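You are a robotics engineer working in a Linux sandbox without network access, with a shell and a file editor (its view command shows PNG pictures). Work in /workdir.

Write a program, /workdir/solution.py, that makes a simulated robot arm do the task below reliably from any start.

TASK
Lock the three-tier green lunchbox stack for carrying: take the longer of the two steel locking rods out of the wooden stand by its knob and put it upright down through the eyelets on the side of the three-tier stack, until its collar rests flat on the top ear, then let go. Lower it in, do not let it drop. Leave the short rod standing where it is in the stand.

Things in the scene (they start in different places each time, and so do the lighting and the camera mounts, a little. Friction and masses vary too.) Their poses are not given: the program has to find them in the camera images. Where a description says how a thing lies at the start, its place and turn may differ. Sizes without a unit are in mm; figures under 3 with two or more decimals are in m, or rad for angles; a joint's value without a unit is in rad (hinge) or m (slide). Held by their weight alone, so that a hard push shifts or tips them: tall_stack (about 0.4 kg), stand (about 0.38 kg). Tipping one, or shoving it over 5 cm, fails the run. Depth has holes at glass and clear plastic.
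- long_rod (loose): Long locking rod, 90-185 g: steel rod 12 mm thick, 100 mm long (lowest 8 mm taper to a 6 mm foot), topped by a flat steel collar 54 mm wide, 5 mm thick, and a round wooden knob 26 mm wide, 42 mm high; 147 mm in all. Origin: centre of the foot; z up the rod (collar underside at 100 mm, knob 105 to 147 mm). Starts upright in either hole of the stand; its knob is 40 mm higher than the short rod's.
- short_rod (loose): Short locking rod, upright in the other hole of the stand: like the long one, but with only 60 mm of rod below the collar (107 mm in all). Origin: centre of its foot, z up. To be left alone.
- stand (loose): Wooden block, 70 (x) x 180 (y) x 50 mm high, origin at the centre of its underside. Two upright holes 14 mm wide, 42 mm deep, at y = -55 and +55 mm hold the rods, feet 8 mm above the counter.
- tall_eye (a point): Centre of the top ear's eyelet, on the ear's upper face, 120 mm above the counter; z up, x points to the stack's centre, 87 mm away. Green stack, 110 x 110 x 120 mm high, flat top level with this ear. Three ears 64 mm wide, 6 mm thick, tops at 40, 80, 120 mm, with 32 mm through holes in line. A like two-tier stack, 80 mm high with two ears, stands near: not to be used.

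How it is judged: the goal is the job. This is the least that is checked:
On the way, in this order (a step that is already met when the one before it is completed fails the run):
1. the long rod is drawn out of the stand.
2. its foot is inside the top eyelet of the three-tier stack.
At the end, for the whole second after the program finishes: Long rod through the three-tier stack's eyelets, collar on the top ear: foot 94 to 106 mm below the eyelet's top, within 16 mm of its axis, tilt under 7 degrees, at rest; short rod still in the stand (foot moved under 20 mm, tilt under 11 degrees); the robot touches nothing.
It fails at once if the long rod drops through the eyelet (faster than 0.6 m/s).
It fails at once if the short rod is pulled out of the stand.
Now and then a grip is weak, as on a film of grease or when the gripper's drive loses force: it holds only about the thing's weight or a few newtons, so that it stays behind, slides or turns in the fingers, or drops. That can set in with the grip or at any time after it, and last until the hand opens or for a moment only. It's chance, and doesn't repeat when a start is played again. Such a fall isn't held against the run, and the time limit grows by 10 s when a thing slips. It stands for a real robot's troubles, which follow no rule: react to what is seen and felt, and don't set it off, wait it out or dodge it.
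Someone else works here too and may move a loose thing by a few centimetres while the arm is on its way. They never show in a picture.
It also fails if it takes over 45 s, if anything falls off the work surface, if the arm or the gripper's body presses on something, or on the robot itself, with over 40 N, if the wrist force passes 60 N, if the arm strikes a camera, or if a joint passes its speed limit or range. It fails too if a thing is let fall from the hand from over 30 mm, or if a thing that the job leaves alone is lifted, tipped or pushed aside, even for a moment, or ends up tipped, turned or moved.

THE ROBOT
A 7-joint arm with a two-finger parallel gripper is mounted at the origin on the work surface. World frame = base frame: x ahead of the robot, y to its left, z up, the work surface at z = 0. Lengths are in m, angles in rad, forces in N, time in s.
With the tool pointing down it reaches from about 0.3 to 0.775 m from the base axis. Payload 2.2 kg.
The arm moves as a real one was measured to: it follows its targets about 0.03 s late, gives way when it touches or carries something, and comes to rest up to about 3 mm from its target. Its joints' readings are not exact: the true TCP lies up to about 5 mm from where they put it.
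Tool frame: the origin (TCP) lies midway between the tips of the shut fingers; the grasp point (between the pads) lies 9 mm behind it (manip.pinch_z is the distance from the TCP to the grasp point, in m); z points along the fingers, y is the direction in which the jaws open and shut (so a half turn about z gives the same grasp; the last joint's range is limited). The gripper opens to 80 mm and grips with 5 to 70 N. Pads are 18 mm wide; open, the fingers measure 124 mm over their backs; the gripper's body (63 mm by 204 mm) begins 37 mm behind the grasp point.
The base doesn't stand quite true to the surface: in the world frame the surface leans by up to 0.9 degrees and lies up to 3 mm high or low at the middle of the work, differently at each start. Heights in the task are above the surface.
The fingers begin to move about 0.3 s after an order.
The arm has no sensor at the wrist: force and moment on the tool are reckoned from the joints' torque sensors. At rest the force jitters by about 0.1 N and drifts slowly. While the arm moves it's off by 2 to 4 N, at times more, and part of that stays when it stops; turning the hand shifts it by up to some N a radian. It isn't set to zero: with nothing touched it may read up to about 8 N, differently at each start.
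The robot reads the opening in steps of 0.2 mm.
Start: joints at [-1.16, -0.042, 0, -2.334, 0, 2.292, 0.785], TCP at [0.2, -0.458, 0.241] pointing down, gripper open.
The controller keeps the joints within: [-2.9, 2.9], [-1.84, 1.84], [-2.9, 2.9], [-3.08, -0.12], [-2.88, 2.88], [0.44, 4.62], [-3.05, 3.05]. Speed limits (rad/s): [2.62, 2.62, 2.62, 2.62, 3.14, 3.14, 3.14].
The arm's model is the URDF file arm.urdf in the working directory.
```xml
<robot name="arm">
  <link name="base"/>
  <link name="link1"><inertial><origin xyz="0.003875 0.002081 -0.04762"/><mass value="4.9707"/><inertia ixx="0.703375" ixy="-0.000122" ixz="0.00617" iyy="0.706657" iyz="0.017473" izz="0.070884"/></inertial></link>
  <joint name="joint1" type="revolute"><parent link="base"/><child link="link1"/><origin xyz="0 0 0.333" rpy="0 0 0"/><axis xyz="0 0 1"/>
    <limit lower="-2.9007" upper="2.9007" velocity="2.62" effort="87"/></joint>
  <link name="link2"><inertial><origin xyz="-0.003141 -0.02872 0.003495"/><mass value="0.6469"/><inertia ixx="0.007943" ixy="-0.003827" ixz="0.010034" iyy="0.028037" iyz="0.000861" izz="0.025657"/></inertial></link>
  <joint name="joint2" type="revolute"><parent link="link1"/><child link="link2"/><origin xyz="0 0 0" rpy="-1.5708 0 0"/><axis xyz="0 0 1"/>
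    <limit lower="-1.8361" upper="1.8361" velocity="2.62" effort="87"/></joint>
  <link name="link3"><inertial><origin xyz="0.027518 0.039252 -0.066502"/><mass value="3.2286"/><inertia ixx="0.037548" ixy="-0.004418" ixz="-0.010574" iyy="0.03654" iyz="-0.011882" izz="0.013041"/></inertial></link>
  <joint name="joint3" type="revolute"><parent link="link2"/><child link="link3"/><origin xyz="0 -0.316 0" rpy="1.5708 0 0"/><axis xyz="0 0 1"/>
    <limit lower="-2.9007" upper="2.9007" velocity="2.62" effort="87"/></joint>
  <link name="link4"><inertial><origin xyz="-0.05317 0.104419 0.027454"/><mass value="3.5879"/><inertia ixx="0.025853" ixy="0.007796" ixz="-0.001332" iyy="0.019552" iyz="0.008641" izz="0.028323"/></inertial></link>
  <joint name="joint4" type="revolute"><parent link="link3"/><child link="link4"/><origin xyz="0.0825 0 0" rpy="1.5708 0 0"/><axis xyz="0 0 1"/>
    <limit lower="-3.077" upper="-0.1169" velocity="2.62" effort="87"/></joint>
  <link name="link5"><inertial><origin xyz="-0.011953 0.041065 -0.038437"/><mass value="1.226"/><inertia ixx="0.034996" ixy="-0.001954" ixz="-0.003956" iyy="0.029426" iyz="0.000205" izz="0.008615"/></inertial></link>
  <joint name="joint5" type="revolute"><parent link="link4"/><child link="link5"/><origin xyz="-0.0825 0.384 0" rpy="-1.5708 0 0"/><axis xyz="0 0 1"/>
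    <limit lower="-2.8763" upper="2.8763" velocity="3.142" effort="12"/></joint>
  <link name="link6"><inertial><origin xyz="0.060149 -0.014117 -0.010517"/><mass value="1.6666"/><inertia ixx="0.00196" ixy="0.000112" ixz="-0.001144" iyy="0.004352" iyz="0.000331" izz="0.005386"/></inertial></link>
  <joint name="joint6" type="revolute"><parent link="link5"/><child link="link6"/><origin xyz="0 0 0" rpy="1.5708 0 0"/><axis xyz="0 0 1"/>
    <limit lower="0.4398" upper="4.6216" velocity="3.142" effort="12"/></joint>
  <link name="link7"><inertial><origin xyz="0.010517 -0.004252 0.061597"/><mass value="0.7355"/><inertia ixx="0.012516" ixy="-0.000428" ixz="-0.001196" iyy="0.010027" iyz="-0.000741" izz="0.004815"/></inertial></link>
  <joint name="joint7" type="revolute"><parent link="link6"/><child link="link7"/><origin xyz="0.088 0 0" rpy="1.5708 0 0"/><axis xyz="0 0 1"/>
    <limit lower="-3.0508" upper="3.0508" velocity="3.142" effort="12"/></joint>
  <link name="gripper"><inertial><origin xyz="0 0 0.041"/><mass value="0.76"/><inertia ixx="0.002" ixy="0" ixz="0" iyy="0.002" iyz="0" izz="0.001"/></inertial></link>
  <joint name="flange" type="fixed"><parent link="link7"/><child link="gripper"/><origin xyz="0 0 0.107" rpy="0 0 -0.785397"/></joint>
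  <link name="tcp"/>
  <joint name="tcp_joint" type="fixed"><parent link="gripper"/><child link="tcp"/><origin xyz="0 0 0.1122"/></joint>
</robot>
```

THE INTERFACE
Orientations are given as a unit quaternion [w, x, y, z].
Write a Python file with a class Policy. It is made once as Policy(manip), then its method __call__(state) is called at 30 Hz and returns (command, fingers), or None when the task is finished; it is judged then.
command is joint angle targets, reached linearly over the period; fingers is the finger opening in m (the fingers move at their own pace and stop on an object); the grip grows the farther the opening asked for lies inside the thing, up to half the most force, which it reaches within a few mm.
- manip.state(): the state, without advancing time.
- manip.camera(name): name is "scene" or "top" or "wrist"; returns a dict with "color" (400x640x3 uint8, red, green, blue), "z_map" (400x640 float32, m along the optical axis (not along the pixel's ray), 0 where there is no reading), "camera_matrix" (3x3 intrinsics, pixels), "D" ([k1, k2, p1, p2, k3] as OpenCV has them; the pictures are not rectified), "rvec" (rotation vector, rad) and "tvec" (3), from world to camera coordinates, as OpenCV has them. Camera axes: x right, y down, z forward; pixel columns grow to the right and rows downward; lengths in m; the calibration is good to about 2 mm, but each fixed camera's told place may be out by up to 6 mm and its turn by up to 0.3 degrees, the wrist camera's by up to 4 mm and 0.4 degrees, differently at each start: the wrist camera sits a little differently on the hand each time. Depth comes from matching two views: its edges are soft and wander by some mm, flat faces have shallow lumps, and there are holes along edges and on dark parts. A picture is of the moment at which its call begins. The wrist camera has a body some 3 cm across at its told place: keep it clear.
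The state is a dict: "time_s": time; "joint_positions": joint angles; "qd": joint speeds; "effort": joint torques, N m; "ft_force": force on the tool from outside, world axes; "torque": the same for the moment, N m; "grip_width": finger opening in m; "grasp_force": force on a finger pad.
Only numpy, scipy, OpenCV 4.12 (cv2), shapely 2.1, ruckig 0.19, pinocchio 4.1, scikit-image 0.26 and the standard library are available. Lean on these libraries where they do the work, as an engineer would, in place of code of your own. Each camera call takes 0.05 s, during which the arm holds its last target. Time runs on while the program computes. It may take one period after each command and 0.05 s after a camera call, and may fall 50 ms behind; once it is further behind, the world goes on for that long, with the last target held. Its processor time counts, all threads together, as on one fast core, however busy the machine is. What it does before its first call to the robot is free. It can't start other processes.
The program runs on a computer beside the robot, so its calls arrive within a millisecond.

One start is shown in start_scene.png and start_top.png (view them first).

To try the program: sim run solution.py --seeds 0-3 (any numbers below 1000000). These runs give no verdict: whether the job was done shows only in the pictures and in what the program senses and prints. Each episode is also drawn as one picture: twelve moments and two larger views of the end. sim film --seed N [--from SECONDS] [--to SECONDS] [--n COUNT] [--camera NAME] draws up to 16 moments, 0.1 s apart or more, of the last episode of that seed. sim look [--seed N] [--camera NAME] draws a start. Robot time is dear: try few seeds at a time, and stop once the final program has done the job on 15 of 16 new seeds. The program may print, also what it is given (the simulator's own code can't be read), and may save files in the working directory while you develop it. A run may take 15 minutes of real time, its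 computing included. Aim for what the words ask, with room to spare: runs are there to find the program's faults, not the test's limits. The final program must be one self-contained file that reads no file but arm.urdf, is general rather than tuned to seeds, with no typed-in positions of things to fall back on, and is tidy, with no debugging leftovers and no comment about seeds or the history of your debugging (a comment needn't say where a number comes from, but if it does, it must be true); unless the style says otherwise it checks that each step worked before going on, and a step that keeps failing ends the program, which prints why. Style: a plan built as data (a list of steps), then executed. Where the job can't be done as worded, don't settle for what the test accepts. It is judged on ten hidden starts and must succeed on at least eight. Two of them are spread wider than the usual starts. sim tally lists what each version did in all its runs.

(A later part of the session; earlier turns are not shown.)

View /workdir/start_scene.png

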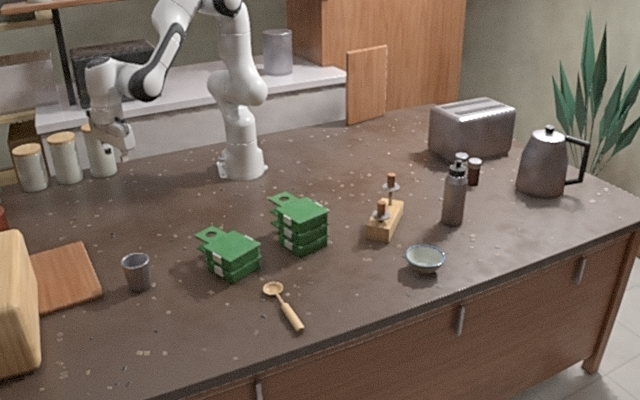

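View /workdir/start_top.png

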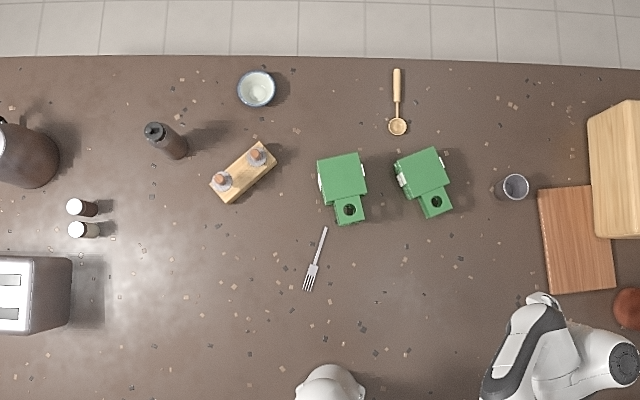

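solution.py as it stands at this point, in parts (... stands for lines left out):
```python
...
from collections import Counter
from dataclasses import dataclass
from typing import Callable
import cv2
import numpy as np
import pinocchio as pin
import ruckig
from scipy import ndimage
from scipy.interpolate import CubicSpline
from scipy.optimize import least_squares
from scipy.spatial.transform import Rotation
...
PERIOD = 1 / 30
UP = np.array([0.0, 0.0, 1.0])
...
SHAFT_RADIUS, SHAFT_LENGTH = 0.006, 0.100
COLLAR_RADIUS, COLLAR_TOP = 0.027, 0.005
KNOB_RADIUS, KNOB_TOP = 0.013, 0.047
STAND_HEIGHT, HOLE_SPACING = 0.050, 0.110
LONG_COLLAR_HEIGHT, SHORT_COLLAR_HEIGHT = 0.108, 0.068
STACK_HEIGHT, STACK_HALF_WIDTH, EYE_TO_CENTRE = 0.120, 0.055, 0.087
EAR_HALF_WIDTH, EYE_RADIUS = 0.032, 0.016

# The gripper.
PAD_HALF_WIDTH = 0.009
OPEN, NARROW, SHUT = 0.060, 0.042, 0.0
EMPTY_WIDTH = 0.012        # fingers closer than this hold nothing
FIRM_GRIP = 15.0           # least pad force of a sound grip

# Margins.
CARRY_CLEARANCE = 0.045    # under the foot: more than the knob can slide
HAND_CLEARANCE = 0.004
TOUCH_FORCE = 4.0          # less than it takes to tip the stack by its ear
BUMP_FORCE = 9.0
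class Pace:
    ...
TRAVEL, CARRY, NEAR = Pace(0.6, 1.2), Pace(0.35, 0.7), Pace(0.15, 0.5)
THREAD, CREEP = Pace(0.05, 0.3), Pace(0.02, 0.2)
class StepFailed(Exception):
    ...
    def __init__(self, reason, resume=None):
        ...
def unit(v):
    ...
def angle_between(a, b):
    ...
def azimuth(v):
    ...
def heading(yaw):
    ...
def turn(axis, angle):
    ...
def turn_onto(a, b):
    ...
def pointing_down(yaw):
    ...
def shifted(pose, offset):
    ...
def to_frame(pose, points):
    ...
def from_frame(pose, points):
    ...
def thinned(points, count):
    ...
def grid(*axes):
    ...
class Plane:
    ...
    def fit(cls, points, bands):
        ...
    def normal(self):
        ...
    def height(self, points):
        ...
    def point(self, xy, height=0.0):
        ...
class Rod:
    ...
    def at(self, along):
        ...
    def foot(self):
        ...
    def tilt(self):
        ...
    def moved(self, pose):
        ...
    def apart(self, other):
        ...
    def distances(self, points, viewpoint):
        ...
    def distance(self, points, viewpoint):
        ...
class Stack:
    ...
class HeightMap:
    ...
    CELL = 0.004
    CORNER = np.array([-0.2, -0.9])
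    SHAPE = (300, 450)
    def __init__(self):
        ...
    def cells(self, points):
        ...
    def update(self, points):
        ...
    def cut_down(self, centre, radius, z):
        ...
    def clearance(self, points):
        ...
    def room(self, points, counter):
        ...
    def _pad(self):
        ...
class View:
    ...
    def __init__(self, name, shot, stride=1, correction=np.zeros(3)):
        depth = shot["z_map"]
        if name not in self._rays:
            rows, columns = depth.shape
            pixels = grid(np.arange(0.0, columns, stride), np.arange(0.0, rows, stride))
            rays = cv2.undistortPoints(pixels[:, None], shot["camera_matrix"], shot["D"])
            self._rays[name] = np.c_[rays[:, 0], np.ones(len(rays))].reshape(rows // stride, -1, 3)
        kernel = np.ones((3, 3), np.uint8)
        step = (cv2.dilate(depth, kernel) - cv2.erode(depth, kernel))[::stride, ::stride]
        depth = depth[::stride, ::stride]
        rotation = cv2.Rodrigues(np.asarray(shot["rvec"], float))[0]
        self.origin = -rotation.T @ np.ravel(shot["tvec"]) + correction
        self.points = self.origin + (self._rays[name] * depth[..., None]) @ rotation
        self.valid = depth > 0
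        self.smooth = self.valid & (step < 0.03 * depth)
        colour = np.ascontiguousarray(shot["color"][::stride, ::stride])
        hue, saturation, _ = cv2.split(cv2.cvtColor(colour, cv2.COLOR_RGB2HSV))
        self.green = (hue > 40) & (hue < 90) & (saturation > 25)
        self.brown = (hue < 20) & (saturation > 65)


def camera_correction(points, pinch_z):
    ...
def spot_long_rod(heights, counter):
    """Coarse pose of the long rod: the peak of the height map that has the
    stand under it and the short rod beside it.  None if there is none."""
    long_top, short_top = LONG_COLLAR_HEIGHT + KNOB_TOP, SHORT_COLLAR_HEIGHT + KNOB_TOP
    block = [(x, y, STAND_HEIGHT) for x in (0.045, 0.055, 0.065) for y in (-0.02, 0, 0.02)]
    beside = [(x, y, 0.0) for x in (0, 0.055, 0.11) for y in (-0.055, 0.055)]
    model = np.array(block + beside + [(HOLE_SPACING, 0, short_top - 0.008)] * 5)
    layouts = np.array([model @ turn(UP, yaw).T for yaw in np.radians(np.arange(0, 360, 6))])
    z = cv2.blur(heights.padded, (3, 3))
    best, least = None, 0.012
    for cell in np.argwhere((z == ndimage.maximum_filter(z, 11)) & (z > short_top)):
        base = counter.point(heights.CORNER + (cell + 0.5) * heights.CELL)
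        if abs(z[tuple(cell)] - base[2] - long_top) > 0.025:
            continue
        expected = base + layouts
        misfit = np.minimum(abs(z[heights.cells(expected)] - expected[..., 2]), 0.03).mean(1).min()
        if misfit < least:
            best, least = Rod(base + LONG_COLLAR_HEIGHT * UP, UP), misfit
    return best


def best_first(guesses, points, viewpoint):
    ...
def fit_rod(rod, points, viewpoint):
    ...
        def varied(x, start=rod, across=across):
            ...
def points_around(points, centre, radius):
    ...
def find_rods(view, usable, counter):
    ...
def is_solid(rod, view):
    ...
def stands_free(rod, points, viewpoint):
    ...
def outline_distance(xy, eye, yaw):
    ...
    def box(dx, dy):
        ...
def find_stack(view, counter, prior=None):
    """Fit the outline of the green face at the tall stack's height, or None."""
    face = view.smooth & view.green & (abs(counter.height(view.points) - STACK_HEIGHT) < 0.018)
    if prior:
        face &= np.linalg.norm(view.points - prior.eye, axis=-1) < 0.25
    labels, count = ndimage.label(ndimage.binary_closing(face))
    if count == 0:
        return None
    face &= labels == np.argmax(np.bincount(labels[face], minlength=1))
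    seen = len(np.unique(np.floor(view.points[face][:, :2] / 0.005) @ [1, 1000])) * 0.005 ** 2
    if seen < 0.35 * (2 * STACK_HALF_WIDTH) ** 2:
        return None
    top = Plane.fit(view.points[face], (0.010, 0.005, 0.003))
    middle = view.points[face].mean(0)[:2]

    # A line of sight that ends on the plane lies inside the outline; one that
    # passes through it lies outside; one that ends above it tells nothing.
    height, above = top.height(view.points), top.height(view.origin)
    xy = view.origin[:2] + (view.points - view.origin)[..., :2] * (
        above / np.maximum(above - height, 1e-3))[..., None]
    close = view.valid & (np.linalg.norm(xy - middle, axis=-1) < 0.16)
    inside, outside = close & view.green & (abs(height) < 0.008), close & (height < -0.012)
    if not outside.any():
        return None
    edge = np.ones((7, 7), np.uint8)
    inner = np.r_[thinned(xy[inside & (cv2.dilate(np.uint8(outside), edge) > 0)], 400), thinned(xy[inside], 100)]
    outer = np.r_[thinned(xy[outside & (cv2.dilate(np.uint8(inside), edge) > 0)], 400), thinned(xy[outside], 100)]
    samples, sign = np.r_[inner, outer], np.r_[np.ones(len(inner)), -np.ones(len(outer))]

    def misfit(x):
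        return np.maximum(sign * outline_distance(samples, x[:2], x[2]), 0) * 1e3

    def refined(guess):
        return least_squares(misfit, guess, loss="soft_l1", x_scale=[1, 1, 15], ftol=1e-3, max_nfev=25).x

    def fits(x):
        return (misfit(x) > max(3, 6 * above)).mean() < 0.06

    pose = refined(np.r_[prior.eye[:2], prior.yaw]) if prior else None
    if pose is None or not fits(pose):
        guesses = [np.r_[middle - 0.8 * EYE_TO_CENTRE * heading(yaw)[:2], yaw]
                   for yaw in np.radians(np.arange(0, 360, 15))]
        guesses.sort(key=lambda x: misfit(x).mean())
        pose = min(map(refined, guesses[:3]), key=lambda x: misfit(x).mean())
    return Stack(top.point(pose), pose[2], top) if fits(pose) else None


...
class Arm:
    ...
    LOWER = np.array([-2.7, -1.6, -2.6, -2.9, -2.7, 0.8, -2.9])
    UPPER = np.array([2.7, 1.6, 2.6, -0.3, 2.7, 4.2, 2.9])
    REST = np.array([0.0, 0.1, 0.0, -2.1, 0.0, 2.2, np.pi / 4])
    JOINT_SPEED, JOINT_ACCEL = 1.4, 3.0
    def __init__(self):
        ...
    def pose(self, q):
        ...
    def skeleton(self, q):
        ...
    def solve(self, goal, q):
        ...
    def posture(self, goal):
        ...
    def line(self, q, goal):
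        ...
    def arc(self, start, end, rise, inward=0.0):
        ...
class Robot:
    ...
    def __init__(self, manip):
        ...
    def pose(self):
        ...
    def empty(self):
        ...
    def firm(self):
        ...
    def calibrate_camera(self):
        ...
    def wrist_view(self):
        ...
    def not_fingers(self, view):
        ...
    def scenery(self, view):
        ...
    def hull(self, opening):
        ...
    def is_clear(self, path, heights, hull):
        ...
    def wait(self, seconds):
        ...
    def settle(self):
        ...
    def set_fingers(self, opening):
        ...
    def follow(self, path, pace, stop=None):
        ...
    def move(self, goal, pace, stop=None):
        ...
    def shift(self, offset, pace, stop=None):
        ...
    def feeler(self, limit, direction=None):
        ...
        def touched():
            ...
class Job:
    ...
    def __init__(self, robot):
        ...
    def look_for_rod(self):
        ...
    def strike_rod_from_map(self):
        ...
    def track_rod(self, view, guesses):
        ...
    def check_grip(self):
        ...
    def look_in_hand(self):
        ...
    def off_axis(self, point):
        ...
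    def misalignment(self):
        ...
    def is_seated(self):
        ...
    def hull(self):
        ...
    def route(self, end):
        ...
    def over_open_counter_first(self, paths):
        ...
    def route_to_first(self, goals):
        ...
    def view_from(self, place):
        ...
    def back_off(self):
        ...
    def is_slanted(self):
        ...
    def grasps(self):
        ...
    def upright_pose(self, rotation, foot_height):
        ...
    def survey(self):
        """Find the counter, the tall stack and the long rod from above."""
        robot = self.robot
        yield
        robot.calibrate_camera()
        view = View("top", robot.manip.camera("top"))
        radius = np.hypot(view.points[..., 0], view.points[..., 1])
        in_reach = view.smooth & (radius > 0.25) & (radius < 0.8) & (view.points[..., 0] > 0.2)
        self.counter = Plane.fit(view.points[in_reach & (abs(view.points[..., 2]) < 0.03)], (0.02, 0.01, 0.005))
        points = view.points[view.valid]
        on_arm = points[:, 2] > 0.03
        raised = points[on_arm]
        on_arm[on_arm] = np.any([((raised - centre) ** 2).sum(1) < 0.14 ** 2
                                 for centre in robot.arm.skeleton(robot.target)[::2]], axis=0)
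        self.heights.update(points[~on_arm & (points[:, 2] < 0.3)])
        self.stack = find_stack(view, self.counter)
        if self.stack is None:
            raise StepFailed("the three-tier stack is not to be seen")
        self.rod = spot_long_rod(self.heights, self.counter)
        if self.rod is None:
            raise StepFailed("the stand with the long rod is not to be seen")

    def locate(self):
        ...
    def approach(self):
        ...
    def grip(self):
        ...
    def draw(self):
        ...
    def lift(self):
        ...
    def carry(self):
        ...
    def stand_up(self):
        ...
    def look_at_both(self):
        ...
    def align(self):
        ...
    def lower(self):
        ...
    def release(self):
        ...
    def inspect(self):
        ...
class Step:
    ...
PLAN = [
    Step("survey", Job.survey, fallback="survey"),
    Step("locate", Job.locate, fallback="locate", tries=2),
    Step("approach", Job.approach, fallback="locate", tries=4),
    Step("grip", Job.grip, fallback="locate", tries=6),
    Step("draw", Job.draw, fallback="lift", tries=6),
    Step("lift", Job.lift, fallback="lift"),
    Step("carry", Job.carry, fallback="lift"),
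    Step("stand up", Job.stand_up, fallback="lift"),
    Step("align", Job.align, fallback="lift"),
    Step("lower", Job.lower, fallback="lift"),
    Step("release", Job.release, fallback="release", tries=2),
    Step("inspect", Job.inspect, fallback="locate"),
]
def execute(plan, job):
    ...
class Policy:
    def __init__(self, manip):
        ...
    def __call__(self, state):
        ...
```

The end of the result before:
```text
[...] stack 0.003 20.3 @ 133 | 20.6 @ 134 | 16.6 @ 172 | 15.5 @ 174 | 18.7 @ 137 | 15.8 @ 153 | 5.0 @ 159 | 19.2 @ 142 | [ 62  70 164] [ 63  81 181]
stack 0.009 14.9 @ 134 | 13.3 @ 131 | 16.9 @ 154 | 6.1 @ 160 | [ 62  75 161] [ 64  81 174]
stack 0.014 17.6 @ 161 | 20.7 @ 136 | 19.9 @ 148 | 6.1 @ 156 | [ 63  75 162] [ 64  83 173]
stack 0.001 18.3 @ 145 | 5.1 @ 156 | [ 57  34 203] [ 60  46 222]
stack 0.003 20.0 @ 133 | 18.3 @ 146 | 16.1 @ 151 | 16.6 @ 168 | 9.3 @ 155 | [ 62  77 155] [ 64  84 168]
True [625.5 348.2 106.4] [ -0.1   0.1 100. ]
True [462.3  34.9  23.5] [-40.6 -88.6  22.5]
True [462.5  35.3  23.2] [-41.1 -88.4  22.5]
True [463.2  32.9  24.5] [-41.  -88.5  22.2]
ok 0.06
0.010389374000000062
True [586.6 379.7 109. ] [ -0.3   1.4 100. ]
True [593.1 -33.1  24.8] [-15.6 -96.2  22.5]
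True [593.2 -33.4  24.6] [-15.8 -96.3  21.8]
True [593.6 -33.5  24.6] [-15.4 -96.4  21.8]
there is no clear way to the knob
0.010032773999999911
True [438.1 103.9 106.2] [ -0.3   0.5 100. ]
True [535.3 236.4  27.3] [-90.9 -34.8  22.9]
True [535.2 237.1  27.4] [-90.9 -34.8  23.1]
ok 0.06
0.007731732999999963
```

```bash
cd /workdir; python - <<'E'
s=open('solution.py').read()
def rep(a,b):
    global s
    assert s.count(a)==1,(s.count(a),a)
    s=s.replace(a,b)
rep("hue, saturation, _ =","hue, saturation, value =")
rep("""        self.brown =""","""        self.green_or_glare = ((hue > 35) & (hue < 95) & (saturation > 10)) | ((saturation < 30) & (value > 240))
        self.brown =""")
rep("face = view.smooth & view.green &","face = view.smooth & view.green_or_glare &")
rep("""    inside, outside = close & view.green & (abs(height) < 0.008), close & (height < -0.012)
""","""    inside = close & view.green_or_glare & (abs(height) < 0.008)
    outside = close & (height < -0.012)
""")
rep("best, least = None, 0.012","best, least = None, 0.016")
rep("if abs(z[tuple(cell)] - base[2] - long_top) > 0.025:","if abs(z[tuple(cell)] - base[2] - long_top) > 0.025 or np.hypot(*base[:2]) > REACH:")
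rep("# The gripper.\n","# The arm and the gripper.\nREACH = 0.82\n")
rep("(radius < 0.8)","(radius < REACH)")
open('solution.py','w').write(s)
E
F='cut -c1-175'; G='grep -v -E survey|drawn|printed'
(cat solution.py devtail.py inj.py; echo "DELAY,HOLD,WIDTH=2.9,0.4,0.034") > dev.py; sim run dev.py --seeds 16-18 | $F | $G
(cat solution.py devtail.py inj.py; echo "DELAY,HOLD,WIDTH=2.9,0.06,0.029") > dev.py; sim run dev.py --seeds 19-20 | $F | $G
(cat solution.py devtail.py inj.py; echo "DELAY,HOLD,WIDTH=7.2,0.4,0.034") > dev.py; sim run dev.py --seeds 21 | $F | $G
```

```text
seed 16: ran (23.6 s, 0.23 s of it while the program computed)
  peaks (forces smoothed over 0.04 s; joint_speed as a share of its limit): {'wrist_N': 12.08, 'joint_speed': 0.51}; upsets: ['tall_stack was moved 20 mm at 0.9 s']
      2.6 locate    w=60.0 g=0 F=[4.1 4.5 1.2] rod=[521.6 261.6 109.1] tilt=1.6
      3.6 approach  w=60.0 g=0 F=[5.3 4.7 1.3] rod=[521.8 262.9 109. ] tilt=1.9
      5.4 grip      w=25.3 g=35 F=[5.  2.9 1.5] held=[0.6 0.3 9.9] [ 0.9 -1.3] rod=[522.2 263.1 108.9] tilt=1.6
      6.1 draw      w=25.3 g=35 F=[ 5.5  5.  -0.5] held=[0.6 0.5 9.9] [ 0.9 -1.2] rod=[521.7 262.7 130.2] tilt=1.6
      7.3 lift      w=25.3 g=35 F=[ 5.8  3.2 -0.7] held=[0.6 0.5 9.9] [ 0.9 -1.2] rod=[521.7 262.7 130.2] tilt=1.6
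      9.6 carry     w=0.5 g=0 F=[4.6 1.9 2.3] rod=[324.5 -41.4 271.3] tilt=1.6 eye=[ 364.  -296.8  123.1]
    Step 'carry' failed: the rod slipped out of the fingers.
     11.5 locate    w=60.0 g=0 F=[4.5 3.  1.2] rod=[296.3 -36.4  30.1] tilt=76.6
     14.0 approach  w=60.0 g=0 F=[4.4 5.3 0.8] rod=[296.3 -36.4  30.1] tilt=76.6
    Step 'approach' failed: the rod is no longer where it was seen.
     17.4 locate    w=60.0 g=0 F=[4.2 2.9 0.6] rod=[275.   -4.4  30. ] tilt=76.4
     19.6 approach  w=60.0 g=0 F=[5.  6.9 1.7] rod=[275.7  -3.7  27.7] tilt=77.0
     21.5 grip      w=25.3 g=35 F=[4.8 4.4 1.7] held=[29.3  0.5 -1.7] [-56.6   0.6] rod=[276.3  -3.2  27.3] tilt=77.1
     22.2 draw      w=25.3 g=35 F=[2.3 5.8 0.2] held=[29.3  0.  -1.5] [-56.5   0. ] rod=[276.1  -2.6  49. ] tilt=76.9
     22.2 lift      w=25.3 g=35 F=[2.3 5.8 0.2] held=[29.3  0.  -1.5] [-56.5   0. ] rod=[276.1  -2.6  49. ] tilt=76.9
    Step 'lift' failed: the arm cannot make the move.
     22.2 lift      w=25.3 g=35 F=[2.3 5.8 0.2] held=[29.3  0.  -1.5] [-56.5   0. ] rod=[276.1  -2.6  49. ] tilt=76.9
    Step 'lift' failed: the arm cannot make the move.
     22.2 lift      w=25.3 g=35 F=[2.3 5.8 0.2] held=[29.3  0.  -1.5] [-56.5   0. ] rod=[276.1  -2.6  49. ] tilt=76.9
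    Giving up: step 'lift' failed 3 times: the arm cannot make the move.
    data/run_13844901.pkl
seed 17: ran (34.38 s, 0.46 s of it while the program computed)
  peaks (forces smoothed over 0.04 s; joint_speed as a share of its limit): {'wrist_N': 3.24, 'joint_speed': 0.52}
      1.8 locate    w=60.0 g=0 F=[ 1.5 -0.4 -0.1] rod=[478.4 -98.3 107. ] tilt=2.4
      2.9 approach  w=60.0 g=0 F=[ 1.9 -0.2  0.1] rod=[479.1 -98.3 107. ] tilt=2.0
      4.7 grip      w=25.3 g=35 F=[ 1.5 -2.7  0.5] held=[ 0.2 -0.6 10.1] [0.8 2.1] rod=[479.3 -98.4 107. ] tilt=2.3
      5.5 draw      w=25.3 g=35 F=[-0.1 -0.9 -3. ] held=[ 0.5 -0.6 10.2] [0.3 2. ] rod=[479.  -98.3 128.5] tilt=2.0
      6.6 lift      w=25.3 g=35 F=[ 1.4 -1.2 -2.9] held=[ 0.5 -0.6 10.2] [0.3 2. ] rod=[479.  -98.3 128.5] tilt=2.0
      8.8 carry     w=0.5 g=0 F=[ 0.1 -1.4 -1.1] rod=[346.1  78.9 278.7] tilt=2.0 eye=[508.9 302.7 125. ]
    Step 'carry' failed: the rod slipped out of the fingers.
     10.8 locate    w=60.0 g=0 F=[ 0.4 -2.2 -0.8] rod=[250.7  64.2  26.6] tilt=76.9
     12.9 approach  w=60.0 g=0 F=[ 0.4 -1.6 -1. ] rod=[255.3  62.   28.3] tilt=77.6
     14.8 grip      w=25.3 g=35 F=[-0.4 -0.9 -2. ] held=[29.4 -1.9 -2.4] [-56.7   0.6] rod=[256.2  62.3  28. ] tilt=77.8
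     15.9 draw      w=25.3 g=35 F=[ 0.2 -1.  -2.9] held=[29.5 -0.4 -1.7] [-56.6   1.1] rod=[255.7  61.2  49.2] tilt=77.4
     18.5 lift      w=25.3 g=35 F=[ 1.   0.2 -2.5] held=[29.5 -0.4 -1.7] [-56.6   1.1] rod=[255.7  61.2  49.2] tilt=77.4
     21.9 carry     w=25.3 g=35 F=[ 0.  -2.5 -2.6] held=[29.3 -0.5 -1.7] [-56.6   1.1] rod=[559.5 274.4 249.4] tilt=81.1 eye=[513.7 295.7 123.9]
     23.5 stand up  w=25.3 g=35 F=[ 3.8 -3.1  0.6] held=[29.6 -0.5 -2. ] [-56.7   1.1] rod=[513.3 294.5 266.3] tilt=1.2
     24.4 align     w=25.3 g=35 F=[ 3.2 -3.6  2.5] held=[29.6 -0.5 -2. ] [-56.7   1.3] rod=[514.1 295.5 236.2] tilt=0.4 gap=112.3 off=0.7 foot=0.6
     28.6 lower     w=25.3 g=35 F=[ 2.4 -3.4  3.1] held=[35.7 -0.7 -1.2] [-56.7   1.1] rod=[513.3 295.6 118.5] tilt=0.8 gap=-5.4 off=0.5 foot=0.8
     31.4 release   w=42.1 g=0 F=[ 3.  -3.6  0.6] rod=[513.3 295.6 118.5] tilt=0.8
     32.9 inspect   w=42.1 g=0 F=[ 1.5 -3.1 -1.6] rod=[511.9 296.3 123.9] tilt=0.7 gap=-0.1 off=1.4 foot=1.4 eye=[513.3 296.1 124. ]
    Done: the long rod is through the eyelets, its collar on the top ear.
    data/run_13853295.pkl
seed 18: ran (30.74 s, 0.11 s of it while the program computed)
  peaks (forces smoothed over 0.04 s; joint_speed as a share of its limit): {'wrist_N': 2.8, 'joint_speed': 0.55}; upsets: ['tall_stack was moved 35 mm at 12.2 s']
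      2.3 locate    w=60.0 g=0 F=[-1.4 -4.4 -1.1] rod=[650.9  -5.7 111.8] tilt=0.5
      3.2 approach  w=60.0 g=0 F=[ 0.  -5.9  0.6] rod=[651.7  -6.3 111.6] tilt=0.8
      5.1 grip      w=25.3 g=35 F=[-1.2 -5.3  0.5] held=[0.8 0.4 9.9] [-0.6  0.4] rod=[651.8  -6.8 111.6] tilt=0.6
      5.8 draw      w=25.3 g=35 F=[-1.  -5.7 -1.6] held=[ 0.9  0.1 10. ] [-0.7  0.1] rod=[651.7  -6.5 133. ] tilt=0.6
      7.0 lift      w=25.3 g=35 F=[-0.7 -4.9 -0.5] held=[ 0.9  0.1 10. ] [-0.7  0.1] rod=[651.7  -6.5 133. ] tilt=0.6
      9.2 carry     w=0.5 g=0 F=[ 1.  -6.9  1. ] rod=[518.4 219.3 262.8] tilt=0.8 eye=[541.  252.8 114.7]
    Step 'carry' failed: the rod slipped out of the fingers.
     11.2 locate    w=60.0 g=0 F=[ 0.2 -3.8 -0.1] rod=[419.7 199.1  28.1] tilt=77.2
     13.5 approach  w=60.0 g=0 F=[-1.4 -5.3 -0.2] rod=[421.3 197.1  25.8] tilt=77.4
     15.7 grip      w=25.3 g=35 F=[ 0.2 -5.4 -0.7] held=[17.7  0.  15. ] [-37.3  -0.3] rod=[421.4 197.2  25.3] tilt=77.6
     16.4 draw      w=25.3 g=35 F=[ 0.3 -3.8 -1. ] held=[17.8  0.2 15.1] [-37.   0.] rod=[420.8 197.   46.9] tilt=77.2
     17.9 lift      w=25.3 g=35 F=[ 0.2 -4.5 -0.9] held=[17.8  0.2 15.1] [-37.   0.] rod=[420.8 197.   46.9] tilt=77.2
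     20.7 carry     w=25.3 g=35 F=[ 0.9 -5.6 -0.4] held=[13.8  0.1 18.2] [-31.9   0. ] rod=[571.1 215.1 240.1] tilt=33.9 eye=[569.4 271.2 123.4]
     22.2 stand up  w=25.3 g=35 F=[-0.  -6.2  0.8] held=[14.  -0.  18.2] [-32.    0.1] rod=[568.9 270.2 266.8] tilt=0.7
     23.0 align     w=25.3 g=35 F=[-0.8 -7.1  0.4] held=[13.9 -0.1 18.2] [-31.9   0.2] rod=[568.6 270.5 235.5] tilt=0.4 gap=112.1 off=0.1 foot=0.3
     27.3 lower     w=25.3 g=35 F=[-1.3 -5.   3.2] held=[13.7  0.1 18.3] [-31.6  -0.1] rod=[568.8 271.4 124.3] tilt=0.2 gap=0.9 off=0.6 foot=1.1
     29.4 release   w=42.1 g=0 F=[-0.4 -6.9  1.5] rod=[568.8 271.4 124.3] tilt=0.2
    Step 'release' failed: the arm cannot make the move.
     29.4 release   w=42.1 g=0 F=[-0.4 -6.9  1.5] rod=[568.8 271.4 124.3] tilt=0.2
    Giving up: step 'release' failed 2 times: the arm cannot make the move.
    data/run_13849332.pkl
3 run
seed 19: ran (12.09 s, 0.19 s of it while the program computed)
  peaks (forces smoothed over 0.04 s; joint_speed as a share of its limit): {'wrist_N': 2.86, 'joint_speed': 0.43}
      2.3 locate    w=60.0 g=0 F=[-3.3 -2.4  2.9] rod=[536.6 130.7 108.9] tilt=0.8
      3.2 approach  w=60.0 g=0 F=[-1.6 -2.4  3.7] rod=[536.8 130.6 108.7] tilt=0.9
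      5.1 grip      w=25.3 g=35 F=[-3.  -1.   2.4] held=[ 0.6 -0.1 10.2] [-0.7  0.6] rod=[537.  130.6 108.6] tilt=0.8
      5.8 draw      w=25.3 g=35 F=[-2.4 -3.8  0.6] held=[ 0.8 -0.2 10.2] [-0.9  0.3] rod=[536.6 130.6 130.2] tilt=0.9
      6.9 lift      w=25.3 g=35 F=[-2.5 -1.6  1.3] held=[ 0.8 -0.2 10.2] [-0.9  0.3] rod=[536.6 130.6 130.2] tilt=0.9
      8.2 carry     w=26.6 g=0 F=[-3.8 -1.9  1.2] held=[ 0.7 -0.  10.8] [-0.7  0.2] rod=[556.2 -38.9 249.5] tilt=0.7 eye=[556.3 -41.9 119.7]
      8.2 stand up  w=26.6 g=0 F=[-3.8 -1.9  1.2] held=[ 0.7 -0.  10.8] [-0.7  0.2] rod=[556.2 -38.9 249.5] tilt=0.7
      8.6 align     w=0.5 g=0 F=[-2.5 -1.6  1.5] rod=[556.4 -41.4 241. ] tilt=0.5 gap=121.3 off=2.2 foot=1.6
    Step 'align' failed: the rod slipped out of the fingers.
     10.6 locate    w=60.0 g=0 F=[-1.5 -3.   0.8] rod=[546.  -33.6 119.9] tilt=0.9
     10.6 inspect   w=60.0 g=0 F=[-1.3 -2.9  0.9] rod=[546.2 -34.  119.9] tilt=1.2 gap=-0.2 off=9.3 foot=9.9 eye=[552.6 -40.8 120. ]
    Done: the long rod is through the eyelets, its collar on the top ear.
    data/run_13868222.pkl
seed 20: ran (31.72 s, 0.27 s of it while the program computed)
  peaks (forces smoothed over 0.04 s; joint_speed as a share of its limit): {'wrist_N': 3.27, 'joint_speed': 0.46}; upsets: ['tall_stack was moved 26 mm at 12.0 s']
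      2.1 locate    w=60.0 g=0 F=[-3.3 -3.7  0.3] rod=[ 662.6 -119.2  111.6] tilt=1.7
      3.1 approach  w=60.0 g=0 F=[-0.8 -4.2  0.7] rod=[ 663.1 -120.8  111.5] tilt=1.4
      5.3 grip      w=25.3 g=35 F=[-2.  -5.1  2.4] held=[ 0.3 -0.6 10.6] [-0.   1.6] rod=[ 663.7 -121.2  111.5] tilt=1.6
      6.1 draw      w=25.3 g=35 F=[-1.7 -4.8 -2.3] held=[ 0.5 -0.4 10.7] [-0.3  1.4] rod=[ 663.8 -121.5  131.9] tilt=1.4
      7.2 lift      w=25.3 g=35 F=[-3.1 -4.6 -1.3] held=[ 0.5 -0.4 10.7] [-0.3  1.4] rod=[ 663.8 -121.5  131.9] tilt=1.4
      9.1 carry     w=0.5 g=0 F=[-2.1 -8.   0.5] rod=[435.3  90.9 266.8] tilt=1.4 eye=[420.  131.4 117.8]
    Step 'carry' failed: the rod slipped out of the fingers.
     11.1 locate    w=60.0 g=0 F=[-2.7 -6.3 -0.1] rod=[407.6 -14.   26.5] tilt=76.3
     13.8 approach  w=60.0 g=0 F=[ -1.9 -10.   -2.4] rod=[412.3 -12.4  26.3] tilt=77.1
     15.7 grip      w=25.3 g=35 F=[ -0.8 -11.2  -3. ] held=[18.3  0.  14.5] [-37.7   0.2] rod=[412.7 -12.2  26.4] tilt=77.3
     16.5 draw      w=25.3 g=35 F=[  0.4 -11.3  -5.3] held=[18.3 -0.2 14.7] [-37.5   0.2] rod=[412.5 -12.1  48.2] tilt=77.0
     17.7 lift      w=25.3 g=35 F=[ -1.1 -11.3  -5.8] held=[18.3 -0.2 14.7] [-37.5   0.2] rod=[412.5 -12.1  48.2] tilt=77.0
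     19.8 carry     w=25.3 g=35 F=[-2.4 -6.5 -1.1] held=[18.3 -0.1 14.7] [-37.5   0.3] rod=[450.3 107.9 238.6] tilt=41.0 eye=[398.1 163.4 118.8]
     21.2 stand up  w=25.3 g=35 F=[ 1.2 -5.6  1.8] held=[18.5  0.  14.7] [-37.7   0.2] rod=[399.  164.3 262. ] tilt=0.7
     22.0 align     w=25.3 g=35 F=[ 0.1 -6.   2.6] held=[18.4 -0.  14.7] [-37.6   0.3] rod=[398.5 164.5 230.8] tilt=0.6 gap=112.0 off=0.2 foot=0.1
     26.2 lower     w=25.3 g=35 F=[ 1.  -7.   5.6] held=[18.2  0.1 14.8] [-37.3   0.2] rod=[398.2 163.2 119.5] tilt=0.7 gap=0.7 off=0.3 foot=0.4
     29.0 release   w=42.1 g=0 F=[ 0.5 -4.8  3.8] rod=[398.2 163.2 119.5] tilt=0.7
     30.4 inspect   w=42.1 g=0 F=[-3.6 -8.1  0.5] rod=[397.1 162.9 118.6] tilt=0.8 gap=-0.0 off=1.6 foot=1.6 eye=[398.1 164.2 118.6]
    Done: the long rod is through the eyelets, its collar on the top ear.
    data/run_13884048.pkl
2 run
seed 21: ran (16.58 s, 0.08 s of it while the program computed)
  peaks (forces smoothed over 0.04 s; joint_speed as a share of its limit): {'wrist_N': 9.47, 'joint_speed': 0.37}
      2.4 locate    w=60.0 g=0 F=[-2.6  1.6  0.3] rod=[645.3  27.4 107.9] tilt=1.1
      3.3 approach  w=60.0 g=0 F=[-2.8  1.2  0.8] rod=[646.2  26.7 107.7] tilt=0.5
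      5.1 grip      w=25.3 g=35 F=[-2.9  2.2  0.5] held=[ 0.4  0.1 10.1] [ 0.8 -0. ] rod=[646.5  26.8 107.7] tilt=0.9
      5.8 draw      w=25.3 g=35 F=[-3.   2.7 -1.3] held=[ 0.6  0.2 10.3] [ 0.4 -0.3] rod=[646.2  26.7 128.8] tilt=0.6
      7.0 lift      w=25.3 g=35 F=[-4.2  1.7 -0.8] held=[ 0.6  0.2 10.3] [ 0.4 -0.3] rod=[646.2  26.7 128.8] tilt=0.6
      9.2 carry     w=25.3 g=35 F=[-2.2  3.4 -1.3] held=[ 0.2  0.2 10.1] [ 1.1 -0.1] rod=[ 401.8 -170.4  266.4] tilt=1.2 eye=[ 400.9 -175.3  124.6]
      9.2 stand up  w=25.3 g=35 F=[-2.2  3.4 -1.3] held=[ 0.2  0.2 10.1] [ 1.1 -0.1] rod=[ 401.8 -170.4  266.4] tilt=1.2
     10.0 align     w=25.3 g=35 F=[-3.3  3.3 -2. ] held=[ 0.5  0.3 10.2] [ 0.6 -0. ] rod=[ 404.2 -174.7  235.9] tilt=0.9 gap=111.5 off=1.0 foot=1.6
     13.2 lower     w=25.3 g=35 F=[-4.   2.6  9.4] held=[-2.2  0.1 29.1] [ 0.8 -0.1] rod=[ 400.3 -174.4  124. ] tilt=0.9 gap=-0.1 off=1.1 foot=0.6
     15.2 release   w=60.0 g=0 F=[-3.2  1.7 -1. ] rod=[ 400.3 -174.4  124. ] tilt=0.9
     15.2 inspect   w=60.0 g=0 F=[-3.2  1.7 -1. ] rod=[ 399.9 -175.1  124.4] tilt=1.1 gap=-0.1 off=0.8 foot=0.4 eye=[ 400.7 -175.   124.5]
    Done: the long rod is through the eyelets, its collar on the top ear.
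    data/run_13901073.pkl
1 run
```

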